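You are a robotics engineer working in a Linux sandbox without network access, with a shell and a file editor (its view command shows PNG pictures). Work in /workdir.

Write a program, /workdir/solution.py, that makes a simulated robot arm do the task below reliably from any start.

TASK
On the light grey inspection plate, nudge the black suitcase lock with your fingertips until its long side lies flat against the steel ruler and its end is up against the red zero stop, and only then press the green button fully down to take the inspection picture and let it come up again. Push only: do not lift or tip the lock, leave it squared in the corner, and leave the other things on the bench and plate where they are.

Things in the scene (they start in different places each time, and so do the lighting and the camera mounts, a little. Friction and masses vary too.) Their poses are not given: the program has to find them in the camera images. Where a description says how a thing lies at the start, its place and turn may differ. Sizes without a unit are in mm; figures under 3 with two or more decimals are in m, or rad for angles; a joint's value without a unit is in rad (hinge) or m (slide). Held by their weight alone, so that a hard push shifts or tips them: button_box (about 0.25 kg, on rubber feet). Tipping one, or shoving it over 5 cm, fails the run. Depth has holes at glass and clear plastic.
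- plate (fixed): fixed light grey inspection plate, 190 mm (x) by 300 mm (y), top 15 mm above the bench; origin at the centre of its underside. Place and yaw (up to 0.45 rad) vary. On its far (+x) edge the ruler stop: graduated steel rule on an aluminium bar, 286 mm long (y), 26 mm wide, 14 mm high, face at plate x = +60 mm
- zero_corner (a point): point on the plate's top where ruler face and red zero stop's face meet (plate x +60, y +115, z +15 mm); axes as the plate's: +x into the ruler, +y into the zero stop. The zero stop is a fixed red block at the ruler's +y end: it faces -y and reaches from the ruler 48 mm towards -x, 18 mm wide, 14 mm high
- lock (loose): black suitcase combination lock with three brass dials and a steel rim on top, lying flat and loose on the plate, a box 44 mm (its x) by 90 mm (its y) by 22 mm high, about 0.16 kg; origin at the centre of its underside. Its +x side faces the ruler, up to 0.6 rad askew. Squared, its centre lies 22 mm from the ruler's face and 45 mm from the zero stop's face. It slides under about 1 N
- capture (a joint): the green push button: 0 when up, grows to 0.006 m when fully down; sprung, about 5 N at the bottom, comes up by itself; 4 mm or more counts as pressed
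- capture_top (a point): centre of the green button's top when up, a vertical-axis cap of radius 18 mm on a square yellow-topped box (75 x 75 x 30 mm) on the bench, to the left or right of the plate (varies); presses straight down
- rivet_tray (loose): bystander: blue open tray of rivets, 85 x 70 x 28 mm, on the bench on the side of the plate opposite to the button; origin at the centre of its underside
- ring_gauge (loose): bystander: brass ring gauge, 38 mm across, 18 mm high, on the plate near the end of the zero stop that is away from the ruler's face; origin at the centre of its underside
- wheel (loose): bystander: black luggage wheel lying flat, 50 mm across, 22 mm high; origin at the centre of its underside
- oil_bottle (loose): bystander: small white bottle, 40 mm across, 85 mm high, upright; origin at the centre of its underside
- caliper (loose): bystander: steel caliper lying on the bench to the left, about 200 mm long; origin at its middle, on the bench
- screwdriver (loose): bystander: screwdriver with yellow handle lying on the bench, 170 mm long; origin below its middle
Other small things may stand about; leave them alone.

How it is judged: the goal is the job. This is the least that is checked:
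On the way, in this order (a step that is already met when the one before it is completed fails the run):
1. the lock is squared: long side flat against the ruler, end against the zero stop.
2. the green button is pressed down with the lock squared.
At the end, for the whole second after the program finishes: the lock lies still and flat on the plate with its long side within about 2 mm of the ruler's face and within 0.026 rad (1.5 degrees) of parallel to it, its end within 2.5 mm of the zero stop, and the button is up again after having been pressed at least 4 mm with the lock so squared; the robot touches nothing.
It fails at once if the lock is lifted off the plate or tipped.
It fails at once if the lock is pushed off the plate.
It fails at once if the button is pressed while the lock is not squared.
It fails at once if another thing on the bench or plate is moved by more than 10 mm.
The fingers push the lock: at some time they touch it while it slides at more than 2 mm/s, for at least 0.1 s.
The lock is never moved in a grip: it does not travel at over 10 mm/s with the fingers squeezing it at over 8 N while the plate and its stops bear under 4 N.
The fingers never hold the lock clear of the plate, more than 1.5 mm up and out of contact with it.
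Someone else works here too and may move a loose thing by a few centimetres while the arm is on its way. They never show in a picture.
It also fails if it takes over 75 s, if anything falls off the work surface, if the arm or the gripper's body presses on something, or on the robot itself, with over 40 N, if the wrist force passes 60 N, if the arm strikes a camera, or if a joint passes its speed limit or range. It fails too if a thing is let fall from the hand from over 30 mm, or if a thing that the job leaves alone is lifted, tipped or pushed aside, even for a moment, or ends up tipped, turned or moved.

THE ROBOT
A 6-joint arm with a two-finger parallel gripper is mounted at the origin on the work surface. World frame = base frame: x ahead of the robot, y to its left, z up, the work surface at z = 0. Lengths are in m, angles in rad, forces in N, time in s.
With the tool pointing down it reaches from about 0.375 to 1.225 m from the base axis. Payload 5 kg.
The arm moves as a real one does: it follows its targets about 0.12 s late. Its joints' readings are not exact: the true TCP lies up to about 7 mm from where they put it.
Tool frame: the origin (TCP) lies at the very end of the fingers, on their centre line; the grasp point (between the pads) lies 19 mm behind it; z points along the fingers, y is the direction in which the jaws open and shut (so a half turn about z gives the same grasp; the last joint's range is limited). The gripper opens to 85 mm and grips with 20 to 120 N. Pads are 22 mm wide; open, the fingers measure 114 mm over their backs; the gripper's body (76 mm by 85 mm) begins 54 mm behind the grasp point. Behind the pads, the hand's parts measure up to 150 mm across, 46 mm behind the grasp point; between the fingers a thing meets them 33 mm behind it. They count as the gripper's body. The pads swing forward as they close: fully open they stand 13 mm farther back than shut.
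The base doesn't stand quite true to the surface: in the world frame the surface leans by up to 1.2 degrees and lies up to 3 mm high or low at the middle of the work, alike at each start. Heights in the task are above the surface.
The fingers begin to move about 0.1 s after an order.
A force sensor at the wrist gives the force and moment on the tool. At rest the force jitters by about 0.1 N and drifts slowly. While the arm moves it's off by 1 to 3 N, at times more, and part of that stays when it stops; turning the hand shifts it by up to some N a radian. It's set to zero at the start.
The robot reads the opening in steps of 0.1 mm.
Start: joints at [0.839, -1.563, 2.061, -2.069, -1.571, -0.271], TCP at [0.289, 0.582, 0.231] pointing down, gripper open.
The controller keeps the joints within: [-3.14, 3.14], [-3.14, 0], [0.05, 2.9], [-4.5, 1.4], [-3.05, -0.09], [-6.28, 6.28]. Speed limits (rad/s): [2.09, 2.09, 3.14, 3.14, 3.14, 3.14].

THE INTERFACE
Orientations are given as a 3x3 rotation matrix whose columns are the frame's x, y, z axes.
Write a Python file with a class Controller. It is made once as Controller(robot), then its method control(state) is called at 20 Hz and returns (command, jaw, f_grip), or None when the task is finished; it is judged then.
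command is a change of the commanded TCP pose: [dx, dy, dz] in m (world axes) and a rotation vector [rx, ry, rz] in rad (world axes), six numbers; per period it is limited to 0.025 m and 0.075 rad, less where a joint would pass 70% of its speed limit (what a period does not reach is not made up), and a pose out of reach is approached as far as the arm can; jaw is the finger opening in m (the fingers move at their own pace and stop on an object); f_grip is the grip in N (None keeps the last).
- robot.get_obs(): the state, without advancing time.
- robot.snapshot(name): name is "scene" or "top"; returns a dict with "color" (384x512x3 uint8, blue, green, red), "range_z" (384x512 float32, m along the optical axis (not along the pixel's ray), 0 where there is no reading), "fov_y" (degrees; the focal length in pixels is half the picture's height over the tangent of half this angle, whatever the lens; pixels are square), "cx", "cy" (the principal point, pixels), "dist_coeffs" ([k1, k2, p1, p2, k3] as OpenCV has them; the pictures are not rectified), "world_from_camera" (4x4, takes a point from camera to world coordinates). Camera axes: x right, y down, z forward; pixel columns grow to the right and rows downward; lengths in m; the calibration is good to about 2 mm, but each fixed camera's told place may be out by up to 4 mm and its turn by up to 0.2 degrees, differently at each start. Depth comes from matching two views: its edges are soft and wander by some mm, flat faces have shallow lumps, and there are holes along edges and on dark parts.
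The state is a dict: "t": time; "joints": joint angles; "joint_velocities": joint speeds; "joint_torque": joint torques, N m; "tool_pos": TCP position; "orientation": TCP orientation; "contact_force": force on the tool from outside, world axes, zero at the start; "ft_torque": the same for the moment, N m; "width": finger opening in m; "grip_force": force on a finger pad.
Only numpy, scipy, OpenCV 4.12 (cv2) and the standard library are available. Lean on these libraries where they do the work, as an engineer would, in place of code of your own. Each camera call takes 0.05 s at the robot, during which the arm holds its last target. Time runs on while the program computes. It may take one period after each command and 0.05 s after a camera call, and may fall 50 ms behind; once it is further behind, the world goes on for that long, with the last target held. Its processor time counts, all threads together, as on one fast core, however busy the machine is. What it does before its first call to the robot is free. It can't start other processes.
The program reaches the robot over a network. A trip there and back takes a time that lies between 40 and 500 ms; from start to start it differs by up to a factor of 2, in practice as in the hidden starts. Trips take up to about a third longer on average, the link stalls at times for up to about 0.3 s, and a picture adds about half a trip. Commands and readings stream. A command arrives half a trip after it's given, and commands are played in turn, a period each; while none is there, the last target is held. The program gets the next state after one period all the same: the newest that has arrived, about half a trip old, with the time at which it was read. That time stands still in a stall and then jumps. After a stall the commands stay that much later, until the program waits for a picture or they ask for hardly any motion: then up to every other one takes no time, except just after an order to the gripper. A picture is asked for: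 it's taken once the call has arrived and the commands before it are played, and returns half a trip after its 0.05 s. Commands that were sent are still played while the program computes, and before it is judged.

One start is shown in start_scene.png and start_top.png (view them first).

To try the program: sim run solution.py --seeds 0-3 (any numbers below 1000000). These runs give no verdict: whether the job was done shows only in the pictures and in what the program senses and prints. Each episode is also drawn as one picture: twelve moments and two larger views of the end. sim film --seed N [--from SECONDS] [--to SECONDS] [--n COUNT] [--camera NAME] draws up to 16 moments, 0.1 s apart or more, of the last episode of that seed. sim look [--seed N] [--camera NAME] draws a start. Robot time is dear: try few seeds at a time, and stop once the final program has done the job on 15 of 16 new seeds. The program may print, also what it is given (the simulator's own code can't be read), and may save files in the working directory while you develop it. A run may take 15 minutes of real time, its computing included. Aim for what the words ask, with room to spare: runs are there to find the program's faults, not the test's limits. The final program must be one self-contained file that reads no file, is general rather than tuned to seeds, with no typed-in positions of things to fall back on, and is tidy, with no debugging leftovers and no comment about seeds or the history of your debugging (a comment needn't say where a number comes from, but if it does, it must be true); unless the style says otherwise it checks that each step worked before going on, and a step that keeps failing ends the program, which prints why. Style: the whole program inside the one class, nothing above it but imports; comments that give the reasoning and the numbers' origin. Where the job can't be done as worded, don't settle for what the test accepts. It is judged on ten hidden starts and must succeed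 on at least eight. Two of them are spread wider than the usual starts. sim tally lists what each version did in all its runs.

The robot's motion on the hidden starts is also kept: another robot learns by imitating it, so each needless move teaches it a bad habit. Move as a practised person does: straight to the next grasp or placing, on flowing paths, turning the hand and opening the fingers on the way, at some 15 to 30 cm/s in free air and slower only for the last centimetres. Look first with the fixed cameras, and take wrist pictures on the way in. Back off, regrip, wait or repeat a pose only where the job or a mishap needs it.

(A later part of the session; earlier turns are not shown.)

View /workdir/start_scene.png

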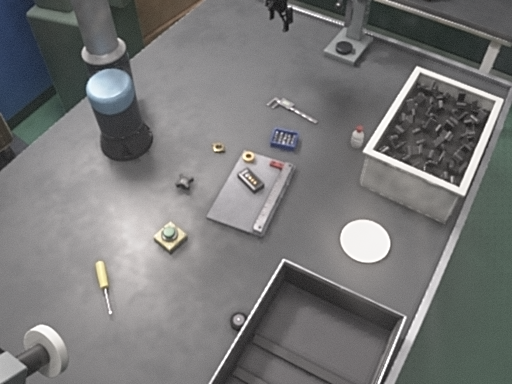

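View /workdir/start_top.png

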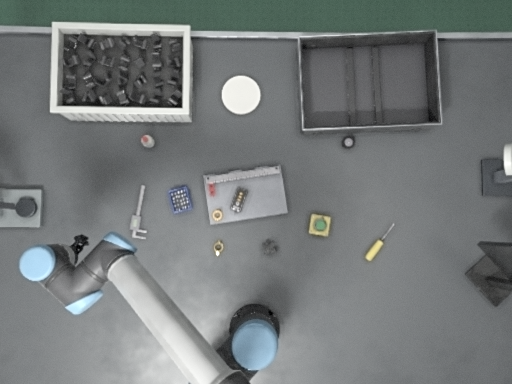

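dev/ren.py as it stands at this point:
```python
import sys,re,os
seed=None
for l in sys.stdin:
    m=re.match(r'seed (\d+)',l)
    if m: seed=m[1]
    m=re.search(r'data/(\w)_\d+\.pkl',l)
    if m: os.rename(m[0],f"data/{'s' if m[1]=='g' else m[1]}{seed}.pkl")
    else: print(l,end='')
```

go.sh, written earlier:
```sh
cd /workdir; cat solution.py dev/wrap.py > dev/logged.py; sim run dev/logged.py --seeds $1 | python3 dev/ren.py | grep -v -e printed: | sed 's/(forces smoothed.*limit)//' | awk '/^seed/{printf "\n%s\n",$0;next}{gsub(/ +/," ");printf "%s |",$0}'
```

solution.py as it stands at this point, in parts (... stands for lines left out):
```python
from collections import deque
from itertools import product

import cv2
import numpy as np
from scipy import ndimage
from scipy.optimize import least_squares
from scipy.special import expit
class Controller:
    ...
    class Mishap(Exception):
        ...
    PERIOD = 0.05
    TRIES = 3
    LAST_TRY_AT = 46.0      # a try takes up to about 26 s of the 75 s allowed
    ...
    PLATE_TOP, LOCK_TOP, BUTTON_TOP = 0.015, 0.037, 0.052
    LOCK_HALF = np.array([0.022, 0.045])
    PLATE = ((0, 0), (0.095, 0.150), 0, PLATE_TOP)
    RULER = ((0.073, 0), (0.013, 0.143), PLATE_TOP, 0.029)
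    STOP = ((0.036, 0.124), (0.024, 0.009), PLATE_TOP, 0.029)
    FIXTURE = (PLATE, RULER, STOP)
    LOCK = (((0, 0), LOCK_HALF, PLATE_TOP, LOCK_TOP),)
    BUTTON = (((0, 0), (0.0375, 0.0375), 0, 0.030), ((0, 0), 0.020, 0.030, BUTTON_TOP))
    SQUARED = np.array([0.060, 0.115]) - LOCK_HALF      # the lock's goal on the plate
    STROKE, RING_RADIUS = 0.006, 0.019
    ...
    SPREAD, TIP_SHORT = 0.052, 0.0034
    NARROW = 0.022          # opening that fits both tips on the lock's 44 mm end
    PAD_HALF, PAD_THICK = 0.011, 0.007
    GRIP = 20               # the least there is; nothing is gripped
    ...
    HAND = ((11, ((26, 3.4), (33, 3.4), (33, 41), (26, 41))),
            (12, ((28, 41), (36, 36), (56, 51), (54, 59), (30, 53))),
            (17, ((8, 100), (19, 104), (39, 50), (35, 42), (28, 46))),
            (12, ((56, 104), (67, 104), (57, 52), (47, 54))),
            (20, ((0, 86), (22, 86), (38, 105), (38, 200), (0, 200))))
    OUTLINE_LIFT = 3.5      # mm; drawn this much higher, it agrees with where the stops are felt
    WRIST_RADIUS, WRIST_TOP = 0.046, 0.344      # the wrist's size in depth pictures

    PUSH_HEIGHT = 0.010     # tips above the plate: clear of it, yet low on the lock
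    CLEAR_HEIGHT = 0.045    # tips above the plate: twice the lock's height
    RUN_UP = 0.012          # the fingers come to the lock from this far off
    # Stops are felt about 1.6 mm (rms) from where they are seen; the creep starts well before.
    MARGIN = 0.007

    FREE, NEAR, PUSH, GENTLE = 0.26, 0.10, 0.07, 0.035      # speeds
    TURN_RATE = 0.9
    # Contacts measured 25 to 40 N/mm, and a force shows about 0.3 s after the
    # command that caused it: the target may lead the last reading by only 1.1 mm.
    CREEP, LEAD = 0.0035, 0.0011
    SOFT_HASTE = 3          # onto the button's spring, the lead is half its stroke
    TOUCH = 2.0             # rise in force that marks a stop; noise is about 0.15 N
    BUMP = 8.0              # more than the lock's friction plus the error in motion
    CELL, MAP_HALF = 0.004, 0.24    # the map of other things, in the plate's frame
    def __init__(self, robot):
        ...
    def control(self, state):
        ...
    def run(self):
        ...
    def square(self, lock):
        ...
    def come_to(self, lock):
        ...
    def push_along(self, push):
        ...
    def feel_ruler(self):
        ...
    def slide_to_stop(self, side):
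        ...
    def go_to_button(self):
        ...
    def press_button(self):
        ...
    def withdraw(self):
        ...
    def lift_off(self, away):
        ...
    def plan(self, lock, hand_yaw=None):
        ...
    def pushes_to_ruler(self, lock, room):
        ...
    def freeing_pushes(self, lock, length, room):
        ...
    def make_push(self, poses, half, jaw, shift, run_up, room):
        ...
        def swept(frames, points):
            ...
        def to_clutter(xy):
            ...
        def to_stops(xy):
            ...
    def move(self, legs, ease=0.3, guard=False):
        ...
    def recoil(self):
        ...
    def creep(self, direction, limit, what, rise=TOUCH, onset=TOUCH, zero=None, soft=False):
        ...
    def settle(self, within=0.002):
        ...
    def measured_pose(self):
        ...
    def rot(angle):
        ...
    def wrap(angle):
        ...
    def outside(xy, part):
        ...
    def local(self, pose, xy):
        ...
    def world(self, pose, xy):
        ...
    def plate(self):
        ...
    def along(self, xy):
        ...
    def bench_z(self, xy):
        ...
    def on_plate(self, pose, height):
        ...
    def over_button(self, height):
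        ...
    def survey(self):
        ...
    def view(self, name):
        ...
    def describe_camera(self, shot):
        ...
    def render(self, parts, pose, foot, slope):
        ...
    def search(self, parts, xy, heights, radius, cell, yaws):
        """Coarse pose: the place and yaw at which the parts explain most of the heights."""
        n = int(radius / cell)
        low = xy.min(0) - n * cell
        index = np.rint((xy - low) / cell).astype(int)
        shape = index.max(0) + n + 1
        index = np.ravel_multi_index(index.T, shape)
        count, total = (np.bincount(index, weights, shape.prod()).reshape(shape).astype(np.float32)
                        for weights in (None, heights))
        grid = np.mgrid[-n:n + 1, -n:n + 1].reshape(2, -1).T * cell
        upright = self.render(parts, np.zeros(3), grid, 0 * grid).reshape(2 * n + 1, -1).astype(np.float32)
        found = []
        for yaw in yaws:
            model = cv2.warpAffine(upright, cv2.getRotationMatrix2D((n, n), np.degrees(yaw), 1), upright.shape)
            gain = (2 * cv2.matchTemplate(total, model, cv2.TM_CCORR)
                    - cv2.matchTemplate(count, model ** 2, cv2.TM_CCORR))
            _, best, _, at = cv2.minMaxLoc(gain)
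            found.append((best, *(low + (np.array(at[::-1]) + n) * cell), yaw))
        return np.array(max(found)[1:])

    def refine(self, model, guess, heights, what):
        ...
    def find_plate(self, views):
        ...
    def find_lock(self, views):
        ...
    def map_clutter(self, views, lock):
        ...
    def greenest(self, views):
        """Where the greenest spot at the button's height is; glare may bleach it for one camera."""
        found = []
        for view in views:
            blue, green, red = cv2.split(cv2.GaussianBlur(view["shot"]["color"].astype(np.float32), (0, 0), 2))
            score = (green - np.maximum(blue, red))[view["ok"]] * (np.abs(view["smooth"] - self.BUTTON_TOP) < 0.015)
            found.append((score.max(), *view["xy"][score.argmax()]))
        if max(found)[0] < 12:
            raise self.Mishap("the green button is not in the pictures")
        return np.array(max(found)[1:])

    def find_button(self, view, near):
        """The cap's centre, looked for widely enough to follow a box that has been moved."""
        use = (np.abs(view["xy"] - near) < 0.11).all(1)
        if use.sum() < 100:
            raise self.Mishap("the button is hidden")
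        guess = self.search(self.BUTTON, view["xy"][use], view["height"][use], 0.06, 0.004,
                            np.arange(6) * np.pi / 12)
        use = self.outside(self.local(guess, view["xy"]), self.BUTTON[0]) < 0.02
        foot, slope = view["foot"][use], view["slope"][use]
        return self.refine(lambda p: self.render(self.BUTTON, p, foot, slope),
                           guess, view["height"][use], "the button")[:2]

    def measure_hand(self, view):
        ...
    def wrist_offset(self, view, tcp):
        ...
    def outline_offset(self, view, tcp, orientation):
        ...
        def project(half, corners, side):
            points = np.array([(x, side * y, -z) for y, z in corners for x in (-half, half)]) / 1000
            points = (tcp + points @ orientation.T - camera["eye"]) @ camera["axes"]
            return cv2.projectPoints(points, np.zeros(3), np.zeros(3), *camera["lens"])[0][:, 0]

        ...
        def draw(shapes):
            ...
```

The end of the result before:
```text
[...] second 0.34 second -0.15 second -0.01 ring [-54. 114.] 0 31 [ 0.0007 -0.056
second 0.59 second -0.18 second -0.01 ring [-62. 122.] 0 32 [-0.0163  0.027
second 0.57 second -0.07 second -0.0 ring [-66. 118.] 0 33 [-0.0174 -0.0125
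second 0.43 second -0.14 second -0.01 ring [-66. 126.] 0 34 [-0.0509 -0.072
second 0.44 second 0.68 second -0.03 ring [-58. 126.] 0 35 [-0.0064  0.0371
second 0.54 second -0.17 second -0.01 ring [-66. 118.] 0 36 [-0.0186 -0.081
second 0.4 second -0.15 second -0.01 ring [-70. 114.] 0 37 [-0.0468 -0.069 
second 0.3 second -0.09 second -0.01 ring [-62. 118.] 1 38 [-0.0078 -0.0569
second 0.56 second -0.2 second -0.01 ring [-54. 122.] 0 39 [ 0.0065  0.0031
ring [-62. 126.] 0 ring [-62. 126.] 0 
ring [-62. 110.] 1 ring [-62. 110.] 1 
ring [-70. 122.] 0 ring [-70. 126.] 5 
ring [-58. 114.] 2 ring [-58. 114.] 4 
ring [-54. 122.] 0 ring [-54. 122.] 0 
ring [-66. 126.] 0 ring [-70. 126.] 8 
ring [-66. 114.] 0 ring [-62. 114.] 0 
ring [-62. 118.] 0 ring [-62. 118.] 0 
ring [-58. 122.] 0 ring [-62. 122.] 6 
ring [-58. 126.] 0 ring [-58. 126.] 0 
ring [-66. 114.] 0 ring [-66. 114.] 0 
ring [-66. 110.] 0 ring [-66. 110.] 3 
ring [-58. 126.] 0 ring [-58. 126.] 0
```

```bash
cd /workdir; python3 - <<'E'
s=open('solution.py').read()
def rep(a,b):
    global s
    assert s.count(a)==1,a; s=s.replace(a,b)
rep('''            gain = (2 * cv2.matchTemplate(total, model, cv2.TM_CCORR)
                    - cv2.matchTemplate(count, model ** 2, cv2.TM_CCORR))
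''','''            # The fall in squared error, with the local mean left free so that height alone wins nothing.
            volume = match(count, model)
            gain = (2 * match(total, model) - match(count, model ** 2)
                    + volume * (volume - 2 * all_total) / (all_count + 1))
''')
rep('''        found = []
        for yaw in yaws:''','''        match = partial(cv2.matchTemplate, method=cv2.TM_CCORR)
        all_count, all_total = match(count, np.ones_like(upright)), match(total, np.ones_like(upright))
        found = []
        for yaw in yaws:''')
rep("from itertools","from functools import partial\nfrom itertools")
rep('''        use = (np.abs(view["xy"] - near) < 0.11).all(1)
''','''        use = (np.abs(view["xy"] - near) < 0.11).all(1) & (view["smooth"] < self.BUTTON_TOP + 0.012)
''')
rep("            points = np.array([(x, side * y, -z) for y, z in corners for x in (-half, half)]) / 1000\n            points = (tcp + points @ orientation.T",
    "            points = np.array([(x, side * y, -z - self.OUTLINE_LIFT) for y, z in corners for x in (-half, half)])\n            points = (tcp + points / 1000 @ orientation.T")
open('solution.py','w').write(s)
t=s.replace("            _, best, _, at = cv2.minMaxLoc(gain)\n","            _, best, _, at = cv2.minMaxLoc(gain); G=gain if not found else np.maximum(G,gain)\n").replace('''        return np.array(max(found)[1:])

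    def refine''','''        _,b,_,at=cv2.minMaxLoc(G); cv2.circle(G,at,int(n*1.3),-1,-1); print(round(G.max()/b,2),end=' ')
        return np.array(max(found)[1:])

    def refine''')
open('/tmp/solution.py','w').write(t)
E
OMP_NUM_THREADS=1 python3 dev/t3b.py | head -40
cat > dev/inject.py <<'E'


_Logged=Controller
class Controller(_Logged):
    # pretend the lock and the button box lay elsewhere at first sight, and fail the first final check
    first=True; spoil=True
    def survey(s):
        l=super().survey()
        if s.first: s.first=False; s.button=s.button+[.03,-.025]; l=l+[.012,-.035,.25]
        return l
    def find_lock(s,v):
        l=super().find_lock(v)
        if s.squared and s.spoil: s.spoil=False; return l+[.02,0,0]
        return l
E
cat solution.py dev/wrap.py dev/inject.py > dev/injected.py; sim run dev/injected.py --seeds 12,21 | python3 dev/ren.py
```

```text
0.23 -0.21 -0.02 0 [-0.0337 -0.0161 -0.1426] -0.14 0.052 False [ 0.468  -0.2976] 0.24 0.011
0.13 -0.18 -0.03 1 [-0.0309 -0.041  -1.0866] -1.09 0.052 False [0.5604 0.3351] 0.24 0.012
0.14 -0.23 -0.01 2 [-0.036   0.0011 -0.4563] -0.46 0.052 False [ 0.5429 -0.2341] 0.24 0.011
0.25 -0.2 0.0 3 [-0.0151 -0.0055  0.6926] 0.69 0.052 False [0.5174 0.3493] 0.25 0.003
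0.25 -0.23 -0.0 4 [-0.0458 -0.0637  0.2652] 0.27 0.052 False [0.4679 0.2808] 0.24 0.004
0.13 -0.18 -0.01 5 [-0.0437 -0.0431  0.1191] 0.12 0.052 False [ 0.4081 -0.3711] 0.23 0.01
0.12 -0.19 -0.01 6 [-0.0131 -0.0423  0.3423] 0.34 0.052 False [ 0.3429 -0.3962] 0.24 0.004
0.14 -0.12 -0.0 7 [-0.0163  0.0244  1.5411] -1.6 0.052 False [0.4667 0.3916] 0.23 0.01
0.23 -0.09 0.23 8 [-0.0208 -0.0131 -0.4191] -0.42 0.052 False [0.5178 0.4116] 0.23 0.01
0.11 -0.2 0.04 9 [-0.0192 -0.0131 -0.3878] -0.39 0.052 False [ 0.4878 -0.2914] 0.23 0.011
0.31 -0.2 -0.01 10 [-0.0263 -0.0507 -1.5297] 1.61 0.052 False [0.4923 0.2967] 0.23 0.013
0.2 -0.25 -0.02 11 [-0.0345 -0.0543  1.0021] 1.0 0.052 False [0.4687 0.2885] 0.23 0.019
0.11 -0.19 0.02 12 [-0.0133  0.0423 -0.5431] -0.54 0.03 False [ 0.4016 -0.2466] 0.22 0.012
0.09 -0.2 -0.01 13 [-0.0229 -0.0401 -1.3634] -1.36 0.052 False [ 0.3892 -0.3093] 0.23 0.013
0.1 -0.21 -0.02 14 [-0.0244 -0.0164  0.2948] 0.29 0.052 False [0.4256 0.392 ] 0.23 0.004
0.17 -0.19 -0.02 15 [-0.0174  0.0342  0.0061] 0.01 0.052 False [0.4652 0.2025] 0.22 0.01
0.17 -0.22 -0.01 16 [-0.0303 -0.0573  0.0655] 0.07 0.052 False [ 0.3802 -0.224 ] 0.23 0.01
0.13 -0.2 -0.01 17 [-0.0485 -0.044  -0.1593] -0.16 0.052 False [0.3579 0.4163] 0.24 0.01
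0.11 -0.21 -0.02 18 [-0.031   0.0129 -1.2965] -1.3 0.052 False [0.422 0.245] 0.22 0.01
0.15 -0.15 -0.01 19 [-0.035  -0.0192 -0.088 ] -0.09 0.052 False [0.4774 0.3241] 0.23 0.01
0.2 -0.2 -0.01 20 [-0.0538 -0.0037 -0.0048] -0.0 0.052 False [ 0.4417 -0.2636] 0.23 0.01
0.06 -0.18 0.01 21 [-0.019  -0.068   1.0392] 1.04 0.052 False [ 0.4335 -0.2515] 0.22 0.017
0.25 -0.23 0.1 22 [-0.011   0.0319  0.2675] 0.27 0.052 False [0.534  0.3629] 0.23 0.004
0.13 -0.2 -0.0 23 [-0.0148 -0.0755  0.3312] 0.33 0.052 False [ 0.3931 -0.2   ] 0.23 0.004
0.18 -0.19 -0.01 24 [-0.0364 -0.0418  1.5251] 1.53 0.052 False [ 0.367  -0.2493] 0.22 0.017
0.41 -0.21 -0.01 25 [-0.0283 -0.0747 -0.2789] -0.28 0.052 False [0.4957 0.2864] 0.23 0.011
0.13 -0.23 -0.02 26 [-0.0331 -0.0725 -1.5312] 1.61 0.052 False [0.4459 0.2017] 0.24 0.018
0.07 -0.19 -0.01 27 [-0.0592 -0.0387 -0.0476] -0.05 0.052 False [ 0.4824 -0.2939] 0.24 0.01
0.1 -0.22 -0.02 28 [-0.0197 -0.0426 -0.2576] -0.26 0.052 False [ 0.3751 -0.2257] 0.22 0.01
0.17 -0.2 -0.01 29 [-0.0259 -0.0721  0.9054] 0.91 0.052 False [0.5828 0.2471] 0.22 0.017
0.17 -0.19 0.02 30 [-0.0282 -0.0531 -0.1398] -0.14 0.052 False [ 0.5237 -0.2755] 0.23 0.01
0.13 -0.21 -0.01 31 [ 0.0007 -0.0565 -0.0116] -0.01 0.052 False [0.4853 0.2729] 0.23 0.011
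0.11 -0.23 -0.01 32 [-0.0163  0.0274 -0.6701] -0.67 0.052 False [0.4411 0.3229] 0.21 0.009
0.17 -0.17 -0.01 33 [-0.0174 -0.0125 -0.9231] -0.92 0.052 False [0.375  0.4218] 0.21 0.01
0.13 -0.15 -0.01 34 [-0.0509 -0.0721  0.2169] 0.22 0.052 False [0.4747 0.3044] 0.21 0.004
0.15 0.36 -0.05 35 [-0.0064  0.0371 -0.3702] -0.37 0.052 False [0.5493 0.3844] 0.2 0.01
0.14 -0.18 -0.01 36 [-0.0186 -0.0812 -0.3013] -0.3 0.052 False [ 0.4787 -0.2174] 0.21 0.01
0.07 -0.21 -0.01 37 [-0.0468 -0.069  -0.0143] -0.01 0.052 False [ 0.4332 -0.2442] 0.21 0.01
0.09 -0.19 -0.01 38 [-0.0078 -0.0569 -0.3501] -0.35 0.052 False [0.5143 0.3987] 0.21 0.01
0.11 -0.23 -0.01 39 [ 0.0065  0.0031 -0.0221] -0.02 0.052 False [0.4805 0.2   ] 0.21 0.01
seed 12: ran (41.28 s, 0.6 s of it while the program computed)
  peaks (forces smoothed over 0.04 s; joint_speed as a share of its limit): {'wrist_N': 21.99, 'joint_speed': 0.4}
  printed:
    0.0 lock [-13.3  42.3 -31.1]
    hand [ 0.1 -0.9 -9.2]
    3.5 lock [-13.   43.9 -31.7]
    hand [ -1.3  -2.2 -11.4]
    4.8 lock [-14.5  43.7 -33. ]
    9.5 the ruler after 6.3
    9.6 lock [39.  18.3  2. ]
    14.3 the zero stop after 6.5
    15.9 the ruler after 2.8
    18.8 lock [38.2 68.6  1.1]
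    Step failed: the picture does not show the lock in the corner
    20.0 lock [39.3 69.   1.9]
    hand [-2.  -1.7 -8.5]
    23.1 lock [40.2 68.1 -1.5]
    26.4 the ruler after 5.2
    26.5 lock [38.4 69.   1.2]
    30.4 the zero stop after 6.7
    32.1 the ruler after 2.8
    35.0 lock [39.2 67.4  2.9]
    button moved [-30.4  25.2]
    37.8 the button after 7.3
    38.9 the button's end stop after 1.3
    Done: the lock is squared and the button was pressed and let go.
seed 21: ran (41.98 s, 0.7 s of it while the program computed)
  peaks (forces smoothed over 0.04 s; joint_speed as a share of its limit): {'wrist_N': 27.26, 'joint_speed': 0.3}
  printed:
    0.0 lock [-19.  -68.   59.5]
    hand [-2.2  5.3 -4.9]
    4.0 lock [-20.2 -64.8  59.7]
    hand [-3.6  5.2 -4.3]
    5.2 lock [-18.5 -64.9  60.8]
    10.3 the ruler after 5.9
    10.5 lock [ 39.7 -13.7  -0.3]
    16.3 the zero stop after 8.6
    18.0 the ruler after 3.0
    20.8 lock [37.6 68.3  0.5]
    Step failed: the picture does not show the lock in the corner
    22.1 lock [37.1 69.  -1.5]
    hand [-4.9  3.  -3. ]
    25.1 lock [38.2 71.7 -2.4]
    28.3 the ruler after 5.2
    28.5 lock [36.4 70.5 -3.5]
    32.0 the zero stop after 6.0
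    33.6 the ruler after 2.7
    36.4 lock [36.9 68.2 -0.9]
    button moved [-30.2  24.5]
    38.6 the button after 3.8
    39.6 the button's end stop after 1.3
    Done: the lock is squared and the button was pressed and let go.
seed 12 drawn, picture: /workdir/pics/film_60_12.png
seed 21 drawn, picture: /workdir/pics/film_60_21.png
2 run
```

```bash
cd /workdir; sed -i 's/MARGIN = 0.007/MARGIN = 0.008/' solution.py; sed -n 1,345p solution.py; awk 'length>120{print FILENAME": "FNR}' solution.py
```

```bash
cd /workdir; bash dev/go.sh 13,22,100-103
```

```text
from collections import deque
from functools import partial
from itertools import product

import cv2
import numpy as np
from scipy import ndimage
from scipy.optimize import least_squares
from scipy.special import expit


class Controller:
    """Squares the lock in the plate's corner by pushing, then presses the button.

    1. Two spread fingertips push the lock's long side, steer it parallel to the
       ruler and bring it up to it.
    2. The hand turns a little, so that one fingertip is behind the lock's end and
       the other beside it. The first slides it to the zero stop, the second then
       presses it home against the ruler.
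    3. A picture confirms it, and the shut fingers press the button.

    The arm is stiff and its readings come late, so it may meet a hard stop only
    at a creep. To keep the creep short, the scene camera measures the hand and
    the plate together, which cancels most of the camera's and the arm's errors.

    The job is a generator that yields one target (x, y, z, yaw) per period.
    A pose in the plane is (x, y, yaw). Units are m, rad, N and s.
    """

    class Mishap(Exception):
        """A step did not work; the text says why."""

    PERIOD = 0.05
    TRIES = 3
    LAST_TRY_AT = 46.0      # a try takes up to about 26 s of the 75 s allowed

    # Shapes from the task's sizes: (centre, half sizes or radius, bottom, top),
    # heights above the bench. The button's cap with its collar is as seen in depth.
    PLATE_TOP, LOCK_TOP, BUTTON_TOP = 0.015, 0.037, 0.052
    LOCK_HALF = np.array([0.022, 0.045])
    PLATE = ((0, 0), (0.095, 0.150), 0, PLATE_TOP)
    RULER = ((0.073, 0), (0.013, 0.143), PLATE_TOP, 0.029)
    STOP = ((0.036, 0.124), (0.024, 0.009), PLATE_TOP, 0.029)
    FIXTURE = (PLATE, RULER, STOP)
    LOCK = (((0, 0), LOCK_HALF, PLATE_TOP, LOCK_TOP),)
    BUTTON = (((0, 0), (0.0375, 0.0375), 0, 0.030), ((0, 0), 0.020, 0.030, BUTTON_TOP))
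    SQUARED = np.array([0.060, 0.115]) - LOCK_HALF      # the lock's goal on the plate
    STROKE, RING_RADIUS = 0.006, 0.019

    # At this opening the fingertips span 66 mm of the lock's 90 mm side, and the
    # swing of the pads leaves them about 3.4 mm short of the TCP.
    SPREAD, TIP_SHORT = 0.052, 0.0034
    NARROW = 0.022          # opening that fits both tips on the lock's 44 mm end
    PAD_HALF, PAD_THICK = 0.011, 0.007
    GRIP = 20               # the least there is; nothing is gripped
    # One half of the hand at SPREAD, as prisms that match its outline in pictures: pad,
    # knuckle, two links and body, each (half thickness, corners (aside, above the TCP)) in mm.
    HAND = ((11, ((26, 3.4), (33, 3.4), (33, 41), (26, 41))),
            (12, ((28, 41), (36, 36), (56, 51), (54, 59), (30, 53))),
            (17, ((8, 100), (19, 104), (39, 50), (35, 42), (28, 46))),
            (12, ((56, 104), (67, 104), (57, 52), (47, 54))),
            (20, ((0, 86), (22, 86), (38, 105), (38, 200), (0, 200))))
    OUTLINE_LIFT = 3.5      # mm; drawn this much higher, it agrees with where the stops are felt
    WRIST_RADIUS, WRIST_TOP = 0.046, 0.344      # the wrist's size in depth pictures

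    PUSH_HEIGHT = 0.010     # tips above the plate: clear of it, yet low on the lock
    CLEAR_HEIGHT = 0.045    # tips above the plate: twice the lock's height
    RUN_UP = 0.012          # the fingers come to the lock from this far off
    # Stops are felt about 1.6 mm (rms) from where they are seen; the creep starts well before.
    MARGIN = 0.008

    FREE, NEAR, PUSH, GENTLE = 0.26, 0.10, 0.07, 0.035      # speeds
    TURN_RATE = 0.9
    # Contacts measured 25 to 40 N/mm, and a force shows about 0.3 s after the
    # command that caused it: the target may lead the last reading by only 1.1 mm.
    CREEP, LEAD = 0.0035, 0.0011
    SOFT_HASTE = 3          # onto the button's spring, the lead is half its stroke
    TOUCH = 2.0             # rise in force that marks a stop; noise is about 0.15 N
    BUMP = 8.0              # more than the lock's friction plus the error in motion

    CELL, MAP_HALF = 0.004, 0.24    # the map of other things, in the plate's frame

    def __init__(self, robot):
        self.robot = robot
        self.state = None
        self.target = None
        self.jaw = self.SPREAD
        self.forces = deque(maxlen=7)
        self.cameras = {}
        self.hand_error = np.zeros(3)   # hand as seen, less hand as the joints tell
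        self.button = None              # in the scene camera's world
        self.squared = False
        self.clutter = np.zeros((round(2 * self.MAP_HALF / self.CELL),) * 2, bool)
        self.ring = self.clutter.copy()
        self.job = self.run()

    def control(self, state):
        self.state = state
        self.forces.append(state["contact_force"])
        if self.target is None:
            self.target = self.measured_pose()
        target = next(self.job, None)
        if target is None:
            return None
        step, self.target = target - self.target, target
        return np.r_[step[:3], 0, 0, step[3]], self.jaw, self.GRIP

    # ------------------------------------------------------------------ the job

    def run(self):
        for _ in range(self.TRIES):
            try:
                if not self.squared:
                    yield from self.square(self.survey())
                yield from self.go_to_button()
                yield from self.press_button()
                print("Done: the lock is squared and the button was pressed and let go.")
                return
            except self.Mishap as mishap:
                reason = mishap
                print(f"Step failed: {reason}")
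            yield from self.withdraw()
            if self.state["t"] > self.LAST_TRY_AT:
                break
        print(f"Giving up: {reason}")

    def square(self, lock):
        """Push the lock from where it lies into the corner."""
        for _ in range(self.TRIES):
            push = yield from self.come_to(lock)
            yield from self.push_along(push)
            lock = push["freed"]
            if lock is None:
                side = yield from self.feel_ruler()
                yield from self.slide_to_stop(side)
                self.squared = True
                return
            yield from self.move(self.lift_off(-self.rot(push["hand"][0, 2])[:, 0]))
        raise self.Mishap("the lock still has no room to be turned")

    def come_to(self, lock):
        """Stop just above the start of the push, measure the hand there, and return the push.

        If the lock has been moved meanwhile, follow it and look again.
        """
        camera, push = self.cameras["scene"], self.plan(lock)
        self.jaw = self.SPREAD
        for _ in range(self.TRIES):
            # Stay on the far side of the lock from the scene camera, so as not to hide it.
            start = push["hand"][0].copy()
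            toward = self.local(camera["plate"], camera["eye"][:2]) - lock[:2]
            toward /= np.linalg.norm(toward)
            start[:2] -= toward * max(0, (start[:2] - lock[:2]) @ toward + 0.02)
            yield from self.move([(self.on_plate(start, self.CLEAR_HEIGHT), self.FREE)], ease=0.6)
            yield from self.settle()
            view = self.view("scene")
            self.measure_hand(view)
            expected, lock = lock, self.find_lock([view])
            self.map_clutter([view], lock)
            push = self.plan(lock, hand_yaw=start[2])
            if np.linalg.norm(lock[:2] - expected[:2]) < 0.015:
                return push
        raise self.Mishap("the lock keeps being moved")

    def push_along(self, push):
        """Come down behind the lock, meet it gently and follow the planned path."""
        start, meet, *rest = (self.on_plate(pose, self.PUSH_HEIGHT) for pose in push["hand"])
        above = self.on_plate(push["hand"][0], self.CLEAR_HEIGHT - 0.008)
        self.jaw = push["jaw"]
        yield from self.move([(above, 1.5 * self.NEAR), (start, self.NEAR), (meet, self.GENTLE)]
                             + [(pose, self.PUSH) for pose in rest], guard=True)

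    def feel_ruler(self):
        """Creep until the ruler stops the lock; returns the x at which its near side was felt."""
        touch = yield from self.creep(self.along([1, 0]), 3 * self.MARGIN, "the ruler")
        yield from self.move([(touch - 0.003 * self.along([1, 0]), self.GENTLE)], ease=0.1)
        self.jaw = self.SPREAD
        return self.local(self.plate(), touch[:2])[0] + self.PAD_HALF

    def slide_to_stop(self, side):
        """Reach round the lock's free corner, slide it to the zero stop and press it home."""
        lock = self.find_lock([self.view("scene")])
        if abs(lock[0] - self.SQUARED[0]) > 0.009 or abs(lock[2]) > 0.2:
            raise self.Mishap("the lock does not lie along the ruler")

        # Turned by 0.38 rad, the rear finger reaches 19 mm further in than the front one.
        # With the front one 3 mm off the lock, it pushes 6 mm outside the lock's
        # middle line, which steers the lock's nose onto the ruler.
        # The slide veers off the ruler by about the error in the plate's yaw, so as not to bind.
        turn, gap, veer = 0.38, 0.003, 0.005
        front = self.rot(turn) @ [self.PAD_HALF, self.SPREAD / 2]
        rear = self.rot(turn) @ [self.PAD_HALF, -self.SPREAD / 2]
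        behind = lock[1] - self.LOCK_HALF[1] - self.RUN_UP
        arrive = max(self.SQUARED[1] - self.LOCK_HALF[1] - self.MARGIN, behind)
        x = side - gap - front[0]
        legs = [((side - gap - self.PAD_HALF, behind + self.SPREAD / 2, 0), self.NEAR),
                ((x, behind - rear[1], turn), self.NEAR),
                ((x, min(behind + self.RUN_UP, arrive) - rear[1], turn), self.GENTLE),
                ((x - veer * (arrive - behind), arrive - rear[1], turn), self.PUSH)]
        yield from self.move([(self.on_plate(p, self.PUSH_HEIGHT), v) for p, v in legs], guard=True)
        touch = yield from self.creep(self.along([0, 1]), 3 * self.MARGIN, "the zero stop")

        # Unload the stop, or its friction would keep the lock from closing up to the ruler.
        yield from self.move([(touch + self.along([0.0005, -0.001]), self.GENTLE)], ease=0.1)
        yield from self.settle(0.0003)
        touch = yield from self.creep(self.along([1, 0]), 3 * gap, "the ruler")
        if self.local(self.plate(), touch[:2])[0] + front[0] < side - gap:
            yield from self.move(self.lift_off([-1, -1]))
            raise self.Mishap("the lock is wedged off the ruler")

    def go_to_button(self):
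        """Leave the lock, stop above the button and check in a picture that all is ready."""
        above = self.over_button(0.045)     # high enough for the scene camera to see the cap
        legs = self.lift_off([-1, -1]) if self.target[2] < above[2] else []
        for target in self.move(legs + [(above, self.FREE)], ease=0.45):
            if target[2] > self.bench_z(target[:2]) + self.LOCK_TOP + 0.015:
                self.jaw = 0.0
            yield target
        yield from self.settle(0.004)
        views = [self.view("top"), self.view("scene")]
        lock = self.find_lock(views)
        # The touches proved the last millimetres; depth is only good for a coarse check.
        if np.abs(lock[:2] - self.SQUARED).max() > 0.009 or abs(lock[2]) > 0.15:
            self.squared = False
            raise self.Mishap("the picture does not show the lock in the corner")
        self.button = self.find_button(views[1], self.button)

    def press_button(self):
        """Press until the button's end stop is felt, and feel it follow the fingers up."""
        down = np.array([0, 0, -1.0, 0])
        yield from self.move([(self.over_button(0.03), self.NEAR),
                              (self.over_button(self.MARGIN), self.NEAR)], guard=True)
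        # The spring starts at about 1.5 N and its stroke takes up the overshoot,
        # so the cap can be met faster than a hard stop.
        top = yield from self.creep(down, 3 * self.MARGIN, "the button", rise=1.5, onset=0.75, soft=True)
        free = np.percentile(self.forces, 30, axis=0)[2]    # the last readings are of the spring
        while (room := self.STROKE - 0.001 - (self.target - top) @ down) > 1e-6:
            yield self.target + down * min(room, self.SOFT_HASTE * self.CREEP * self.PERIOD)
        # The spring alone gives about 5 N, so 7.5 N means the end stop.
        bottom = yield from self.creep(down, self.STROKE, "the button's end stop", rise=7.5, onset=7.5, zero=free)

        stuck = False
        for target in self.move([(top, self.GENTLE), (top - 0.05 * down, 1.5 * self.NEAR)]):
            yield target
            depth = top[2] - self.state["tool_pos"][2]
            stuck |= depth > 0.7 * (top[2] - bottom[2]) and self.state["contact_force"][2] - free < 0.5
        yield from self.settle(0.01)
        if top[2] - bottom[2] < 0.75 * self.STROKE:
            raise self.Mishap("the button did not go fully down")
        if stuck:
            raise self.Mishap("the button did not come up")

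    def withdraw(self):
        """After a mishap, rise far enough for the scene camera to see the plate."""
        pose = self.target.copy()
        pose[2] = max(pose[2], 0.16)
        yield from self.move([(pose, 1.5 * self.NEAR)])

    def lift_off(self, away):
        """Legs that part from the lock before rising, so that friction cannot lift it."""
        parted = self.target + 0.006 * self.along(away)
        risen = parted + [0, 0, self.CLEAR_HEIGHT - self.PUSH_HEIGHT, 0]
        return [(parted, self.GENTLE), (risen, self.NEAR)]

    # ------------------------------------------------------- planning the push

    def plan(self, lock, hand_yaw=None):
        """The best push to the ruler or, if the lock is hemmed in, a short one that frees it."""
        room = ndimage.distance_transform_edt(np.pad(~self.clutter, 1))[1:-1, 1:-1] * self.CELL
        pushes = self.pushes_to_ruler(lock, room)
        for length in (0.02, 0.035, 0.055):
            pushes = pushes or self.freeing_pushes(lock, length, room)
        if not pushes:
            raise self.Mishap("there is no way to push the lock without touching other things")
        if hand_yaw is None:
            return min(pushes, key=lambda push: push["cost"])
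        return min(pushes, key=lambda push: push["cost"] + 0.3 * abs(self.wrap(push["hand"][0, 2] - hand_yaw)))

    def pushes_to_ruler(self, lock, room):
        """All safe pushes that turn the lock parallel and then take it straight up to the ruler.

        A lock pushed at two points by grippy pads follows the hand through any turn
        down to a pivot about its inner front corner. That corner is the one nearest
        the ruler, so it is led along an arc whose radius may shrink to nothing.
        """
        half_x, half_y = self.LOCK_HALF
        skew, goal_x = self.wrap(lock[2]), self.SQUARED[0] - self.MARGIN
        # A lock lying well across may also be turned the long way round, from its other side.
        headings = [skew, skew - np.copysign(np.pi, skew)] if abs(skew) > 0.8 else [skew]
        # The lock must clear the tip of the zero stop, unless it lies alongside it already.
        past_stop = lock[0] > self.SQUARED[0] - 0.025
        pushes = []
        for heading, radius in product(headings, (0.04, 0.02, 0.01, 0)):
            yaw = np.linspace(heading, 0, 2 + int(abs(heading) / 0.15))
            ahead, across = np.c_[np.cos(yaw), np.sin(yaw)], np.c_[-np.sin(yaw), np.cos(yaw)]
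            arm = np.copysign(half_y + radius, heading) * across - half_x * ahead
            turn = np.c_[lock[:2] + arm - arm[0], yaw]
            left = goal_x - turn[-1, 0]
            if left < 0:
                # All but at the ruler already: stop short, and let the creep finish the turn.
                if radius > 0:
                    continue
                turn[:, 0] += left * np.maximum(np.cos(yaw), 0)
                left = 0
            # The straight part may slant by 0.35, well inside the pads' friction of about 1.
            for slant in (0.35, 0, -0.35):
                poses = np.r_[turn[:-1], np.linspace(turn[-1], turn[-1] + [left, slant * left, 0], 4)]
                to_stop = self.SQUARED[1] - poses[-1, 1]
                if to_stop < (-0.003 if past_stop else 0.008):
                    continue
                # Prefer little turning, wide arcs and a short slide, but not a near miss of the stop.
                cost = abs(heading) * (1.3 - 8 * radius) + 3 * to_stop + 30 * max(0, 0.02 - to_stop)
                # Beside the ring gauge, draw in the +y finger (unless it is the one that
                # does the turning) or shorten the run-up.
                stances = [(self.SPREAD, 0)] + ([(0.030, -0.011), (0.020, -0.013)] if heading < 0.15 else [])
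                for rank, (run_up, (jaw, shift)) in enumerate(product((self.RUN_UP, 0.007), stances)):
                    push = self.make_push(poses, self.LOCK_HALF, jaw, shift, run_up, room)
                    if push:
                        pushes.append(dict(push, cost=push["cost"] + cost + 0.2 * rank, freed=None))
                        if push["cost"] < 0.2:
                            break
        return pushes

    def freeing_pushes(self, lock, length, room):
        """Straight pushes on any face after which a push to the ruler is possible."""
        pushes = []
        for face, slant in product(range(4), (0, 0.5, -0.5)):
            half, jaw = (self.LOCK_HALF[::-1], self.NARROW) if face % 2 else (self.LOCK_HALF, self.SPREAD)
            first = lock + [0, 0, face * np.pi / 2]
            freed = np.r_[self.world(first, [length, slant * length]), lock[2]]
            poses = np.linspace(first, first + freed - lock, 6)
            push = (self.make_push(poses, half, jaw, 0, self.RUN_UP, room)
                    or self.make_push(poses, half, self.NARROW, 0, 0.007, room))
            if push and (then := self.pushes_to_ruler(freed, room)):
                cost = push["cost"] + 0.2 * abs(slant) + min(later["cost"] for later in then)
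                pushes.append(dict(push, cost=cost, freed=freed))
        return pushes

    def make_push(self, poses, half, jaw, shift, run_up, room):
        """The hand's path for a path of the lock, costed by its narrowest gaps; None if unsafe.

        Each pose's x axis is the way the fingers face; half holds the lock's half sizes in its axes.
        """
        def swept(frames, points):
            c, s = np.cos(frames[:, 2:]), np.sin(frames[:, 2:])
```

```text

seed 13: ran (27.71 s, 0.51 s of it while the program computed)
 peaks : {'wrist_N': 21.52, 'joint_speed': 0.34} | 0.0 lock [-21.8 -38.8 -74.1] | hand [-6. 1.9 -9.2] | 3.7 lock [-22.8 -38.8 -76. ] | 9.4 the ruler after 8.2 | 9.6 lock [ 38.7 -96.1 6.5] | 16.9 the zero stop after 10.5 | 18.7 the ruler after 3.0 | 21.8 lock [40.9 69.5 -0.8] | button moved [-1.2 1.2] | 24.4 the button after 7.6 | 25.4 the button's end stop after 1.2 | Done: the lock is squared and the button was pressed and let go. |
seed 22: ran (24.42 s, 0.48 s of it while the program computed)
 peaks : {'wrist_N': 18.13, 'joint_speed': 0.28} | 0.0 lock [-10.6 32.2 17.3] | hand [-11.7 5.5 -9.4] | 3.9 lock [-5.6 25.7 10.9] | 9.1 the ruler after 8.0 | 9.2 lock [39.7 43.4 0.2] | 14.5 the zero stop after 9.8 | 16.2 the ruler after 2.9 | 18.6 lock [38.3 73.6 2.6] | button moved [1. 0.5] | 21.0 the button after 6.5 | 22.1 the button's end stop after 1.2 | Done: the lock is squared and the button was pressed and let go. |
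seed 100: ran (24.91 s, 0.45 s of it while the program computed)
 peaks : {'wrist_N': 22.49, 'joint_speed': 0.31} | 0.0 lock [-23.1 5.6 -25.2] | hand [-2.7 3.5 -6.1] | 4.2 lock [-24.8 8.2 -26.1] | 9.1 the ruler after 7.2 | 9.3 lock [37.4 -2.7 -0.1] | 15.0 the zero stop after 9.0 | 16.9 the ruler after 3.5 | 19.1 lock [38.7 70.7 -2.3] | button moved [ 3.8 -0.8] | 21.5 the button after 7.6 | 22.6 the button's end stop after 1.5 | Done: the lock is squared and the button was pressed and let go. |
seed 101: ran (21.62 s, 0.48 s of it while the program computed)
 peaks : {'wrist_N': 21.56, 'joint_speed': 0.31} | 0.0 lock [-40.4 -10.8 3.4] | hand [-9.5 1.4 -8.5] | 3.9 lock [-41.5 -13.4 7.5] | 8.3 the ruler after 5.8 | 8.4 lock [40.8 14.7 -0.6] | 12.7 the zero stop after 5.4 | 14.3 the ruler after 3.2 | 16.5 lock [40.8 70.5 1.6] | button moved [ 1. -1.1] | 18.3 the button after 4.6 | 19.4 the button's end stop after 1.6 | Done: the lock is squared and the button was pressed and let go. |
seed 102: ran (26.15 s, 0.4 s of it while the program computed)
 peaks : {'wrist_N': 20.88, 'joint_speed': 0.31} | 0.0 lock [-22.8 -40.3 -60.6] | hand [-5.9 4.8 -0.9] | 4.0 lock [-24.3 -40.6 -60.7] | 9.1 the ruler after 7.1 | 9.3 lock [ 36. -87.3 -1.6] | 16.3 the zero stop after 10.0 | 18.3 the ruler after 4.3 | 20.5 lock [38.5 69.2 1.3] | button moved [-1.6 -3.4] | 22.8 the button after 8.3 | 23.8 the button's end stop after 1.5 | Done: the lock is squared and the button was pressed and let go. |
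seed 103: ran (25.7 s, 0.4 s of it while the program computed)
 peaks : {'wrist_N': 17.91, 'joint_speed': 0.31} | 0.0 lock [ -1.6 -86. 11.8] | hand [-5.7 -2. -8.2] | 4.7 lock [ -1.4 -85.3 13.2] | 8.5 the ruler after 5.6 | 8.7 lock [ 40.2 -75.2 0.7] | 15.1 the zero stop after 8.5 | 17.7 the ruler after 6.8 | 20.4 lock [39.9 68. -0.3] | button moved [ 0.1 -0.6] | 22.5 the button after 7.3 | 23.5 the button's end stop after 1.5 | Done: the lock is squared and the button was pressed and let go. |
seed 13 drawn, picture: /workdir/pics/film_66_13.png

seed 22 drawn, picture: /workdir/pics/film_66_22.png

seed 100 drawn, picture: /workdir/pics/film_66_100.png

seed 101 drawn, picture: /workdir/pics/film_66_101.png

seed 102 drawn, picture: /workdir/pics/film_66_102.png

seed 103 drawn, picture: /workdir/pics/film_66_103.png
6 run |
```

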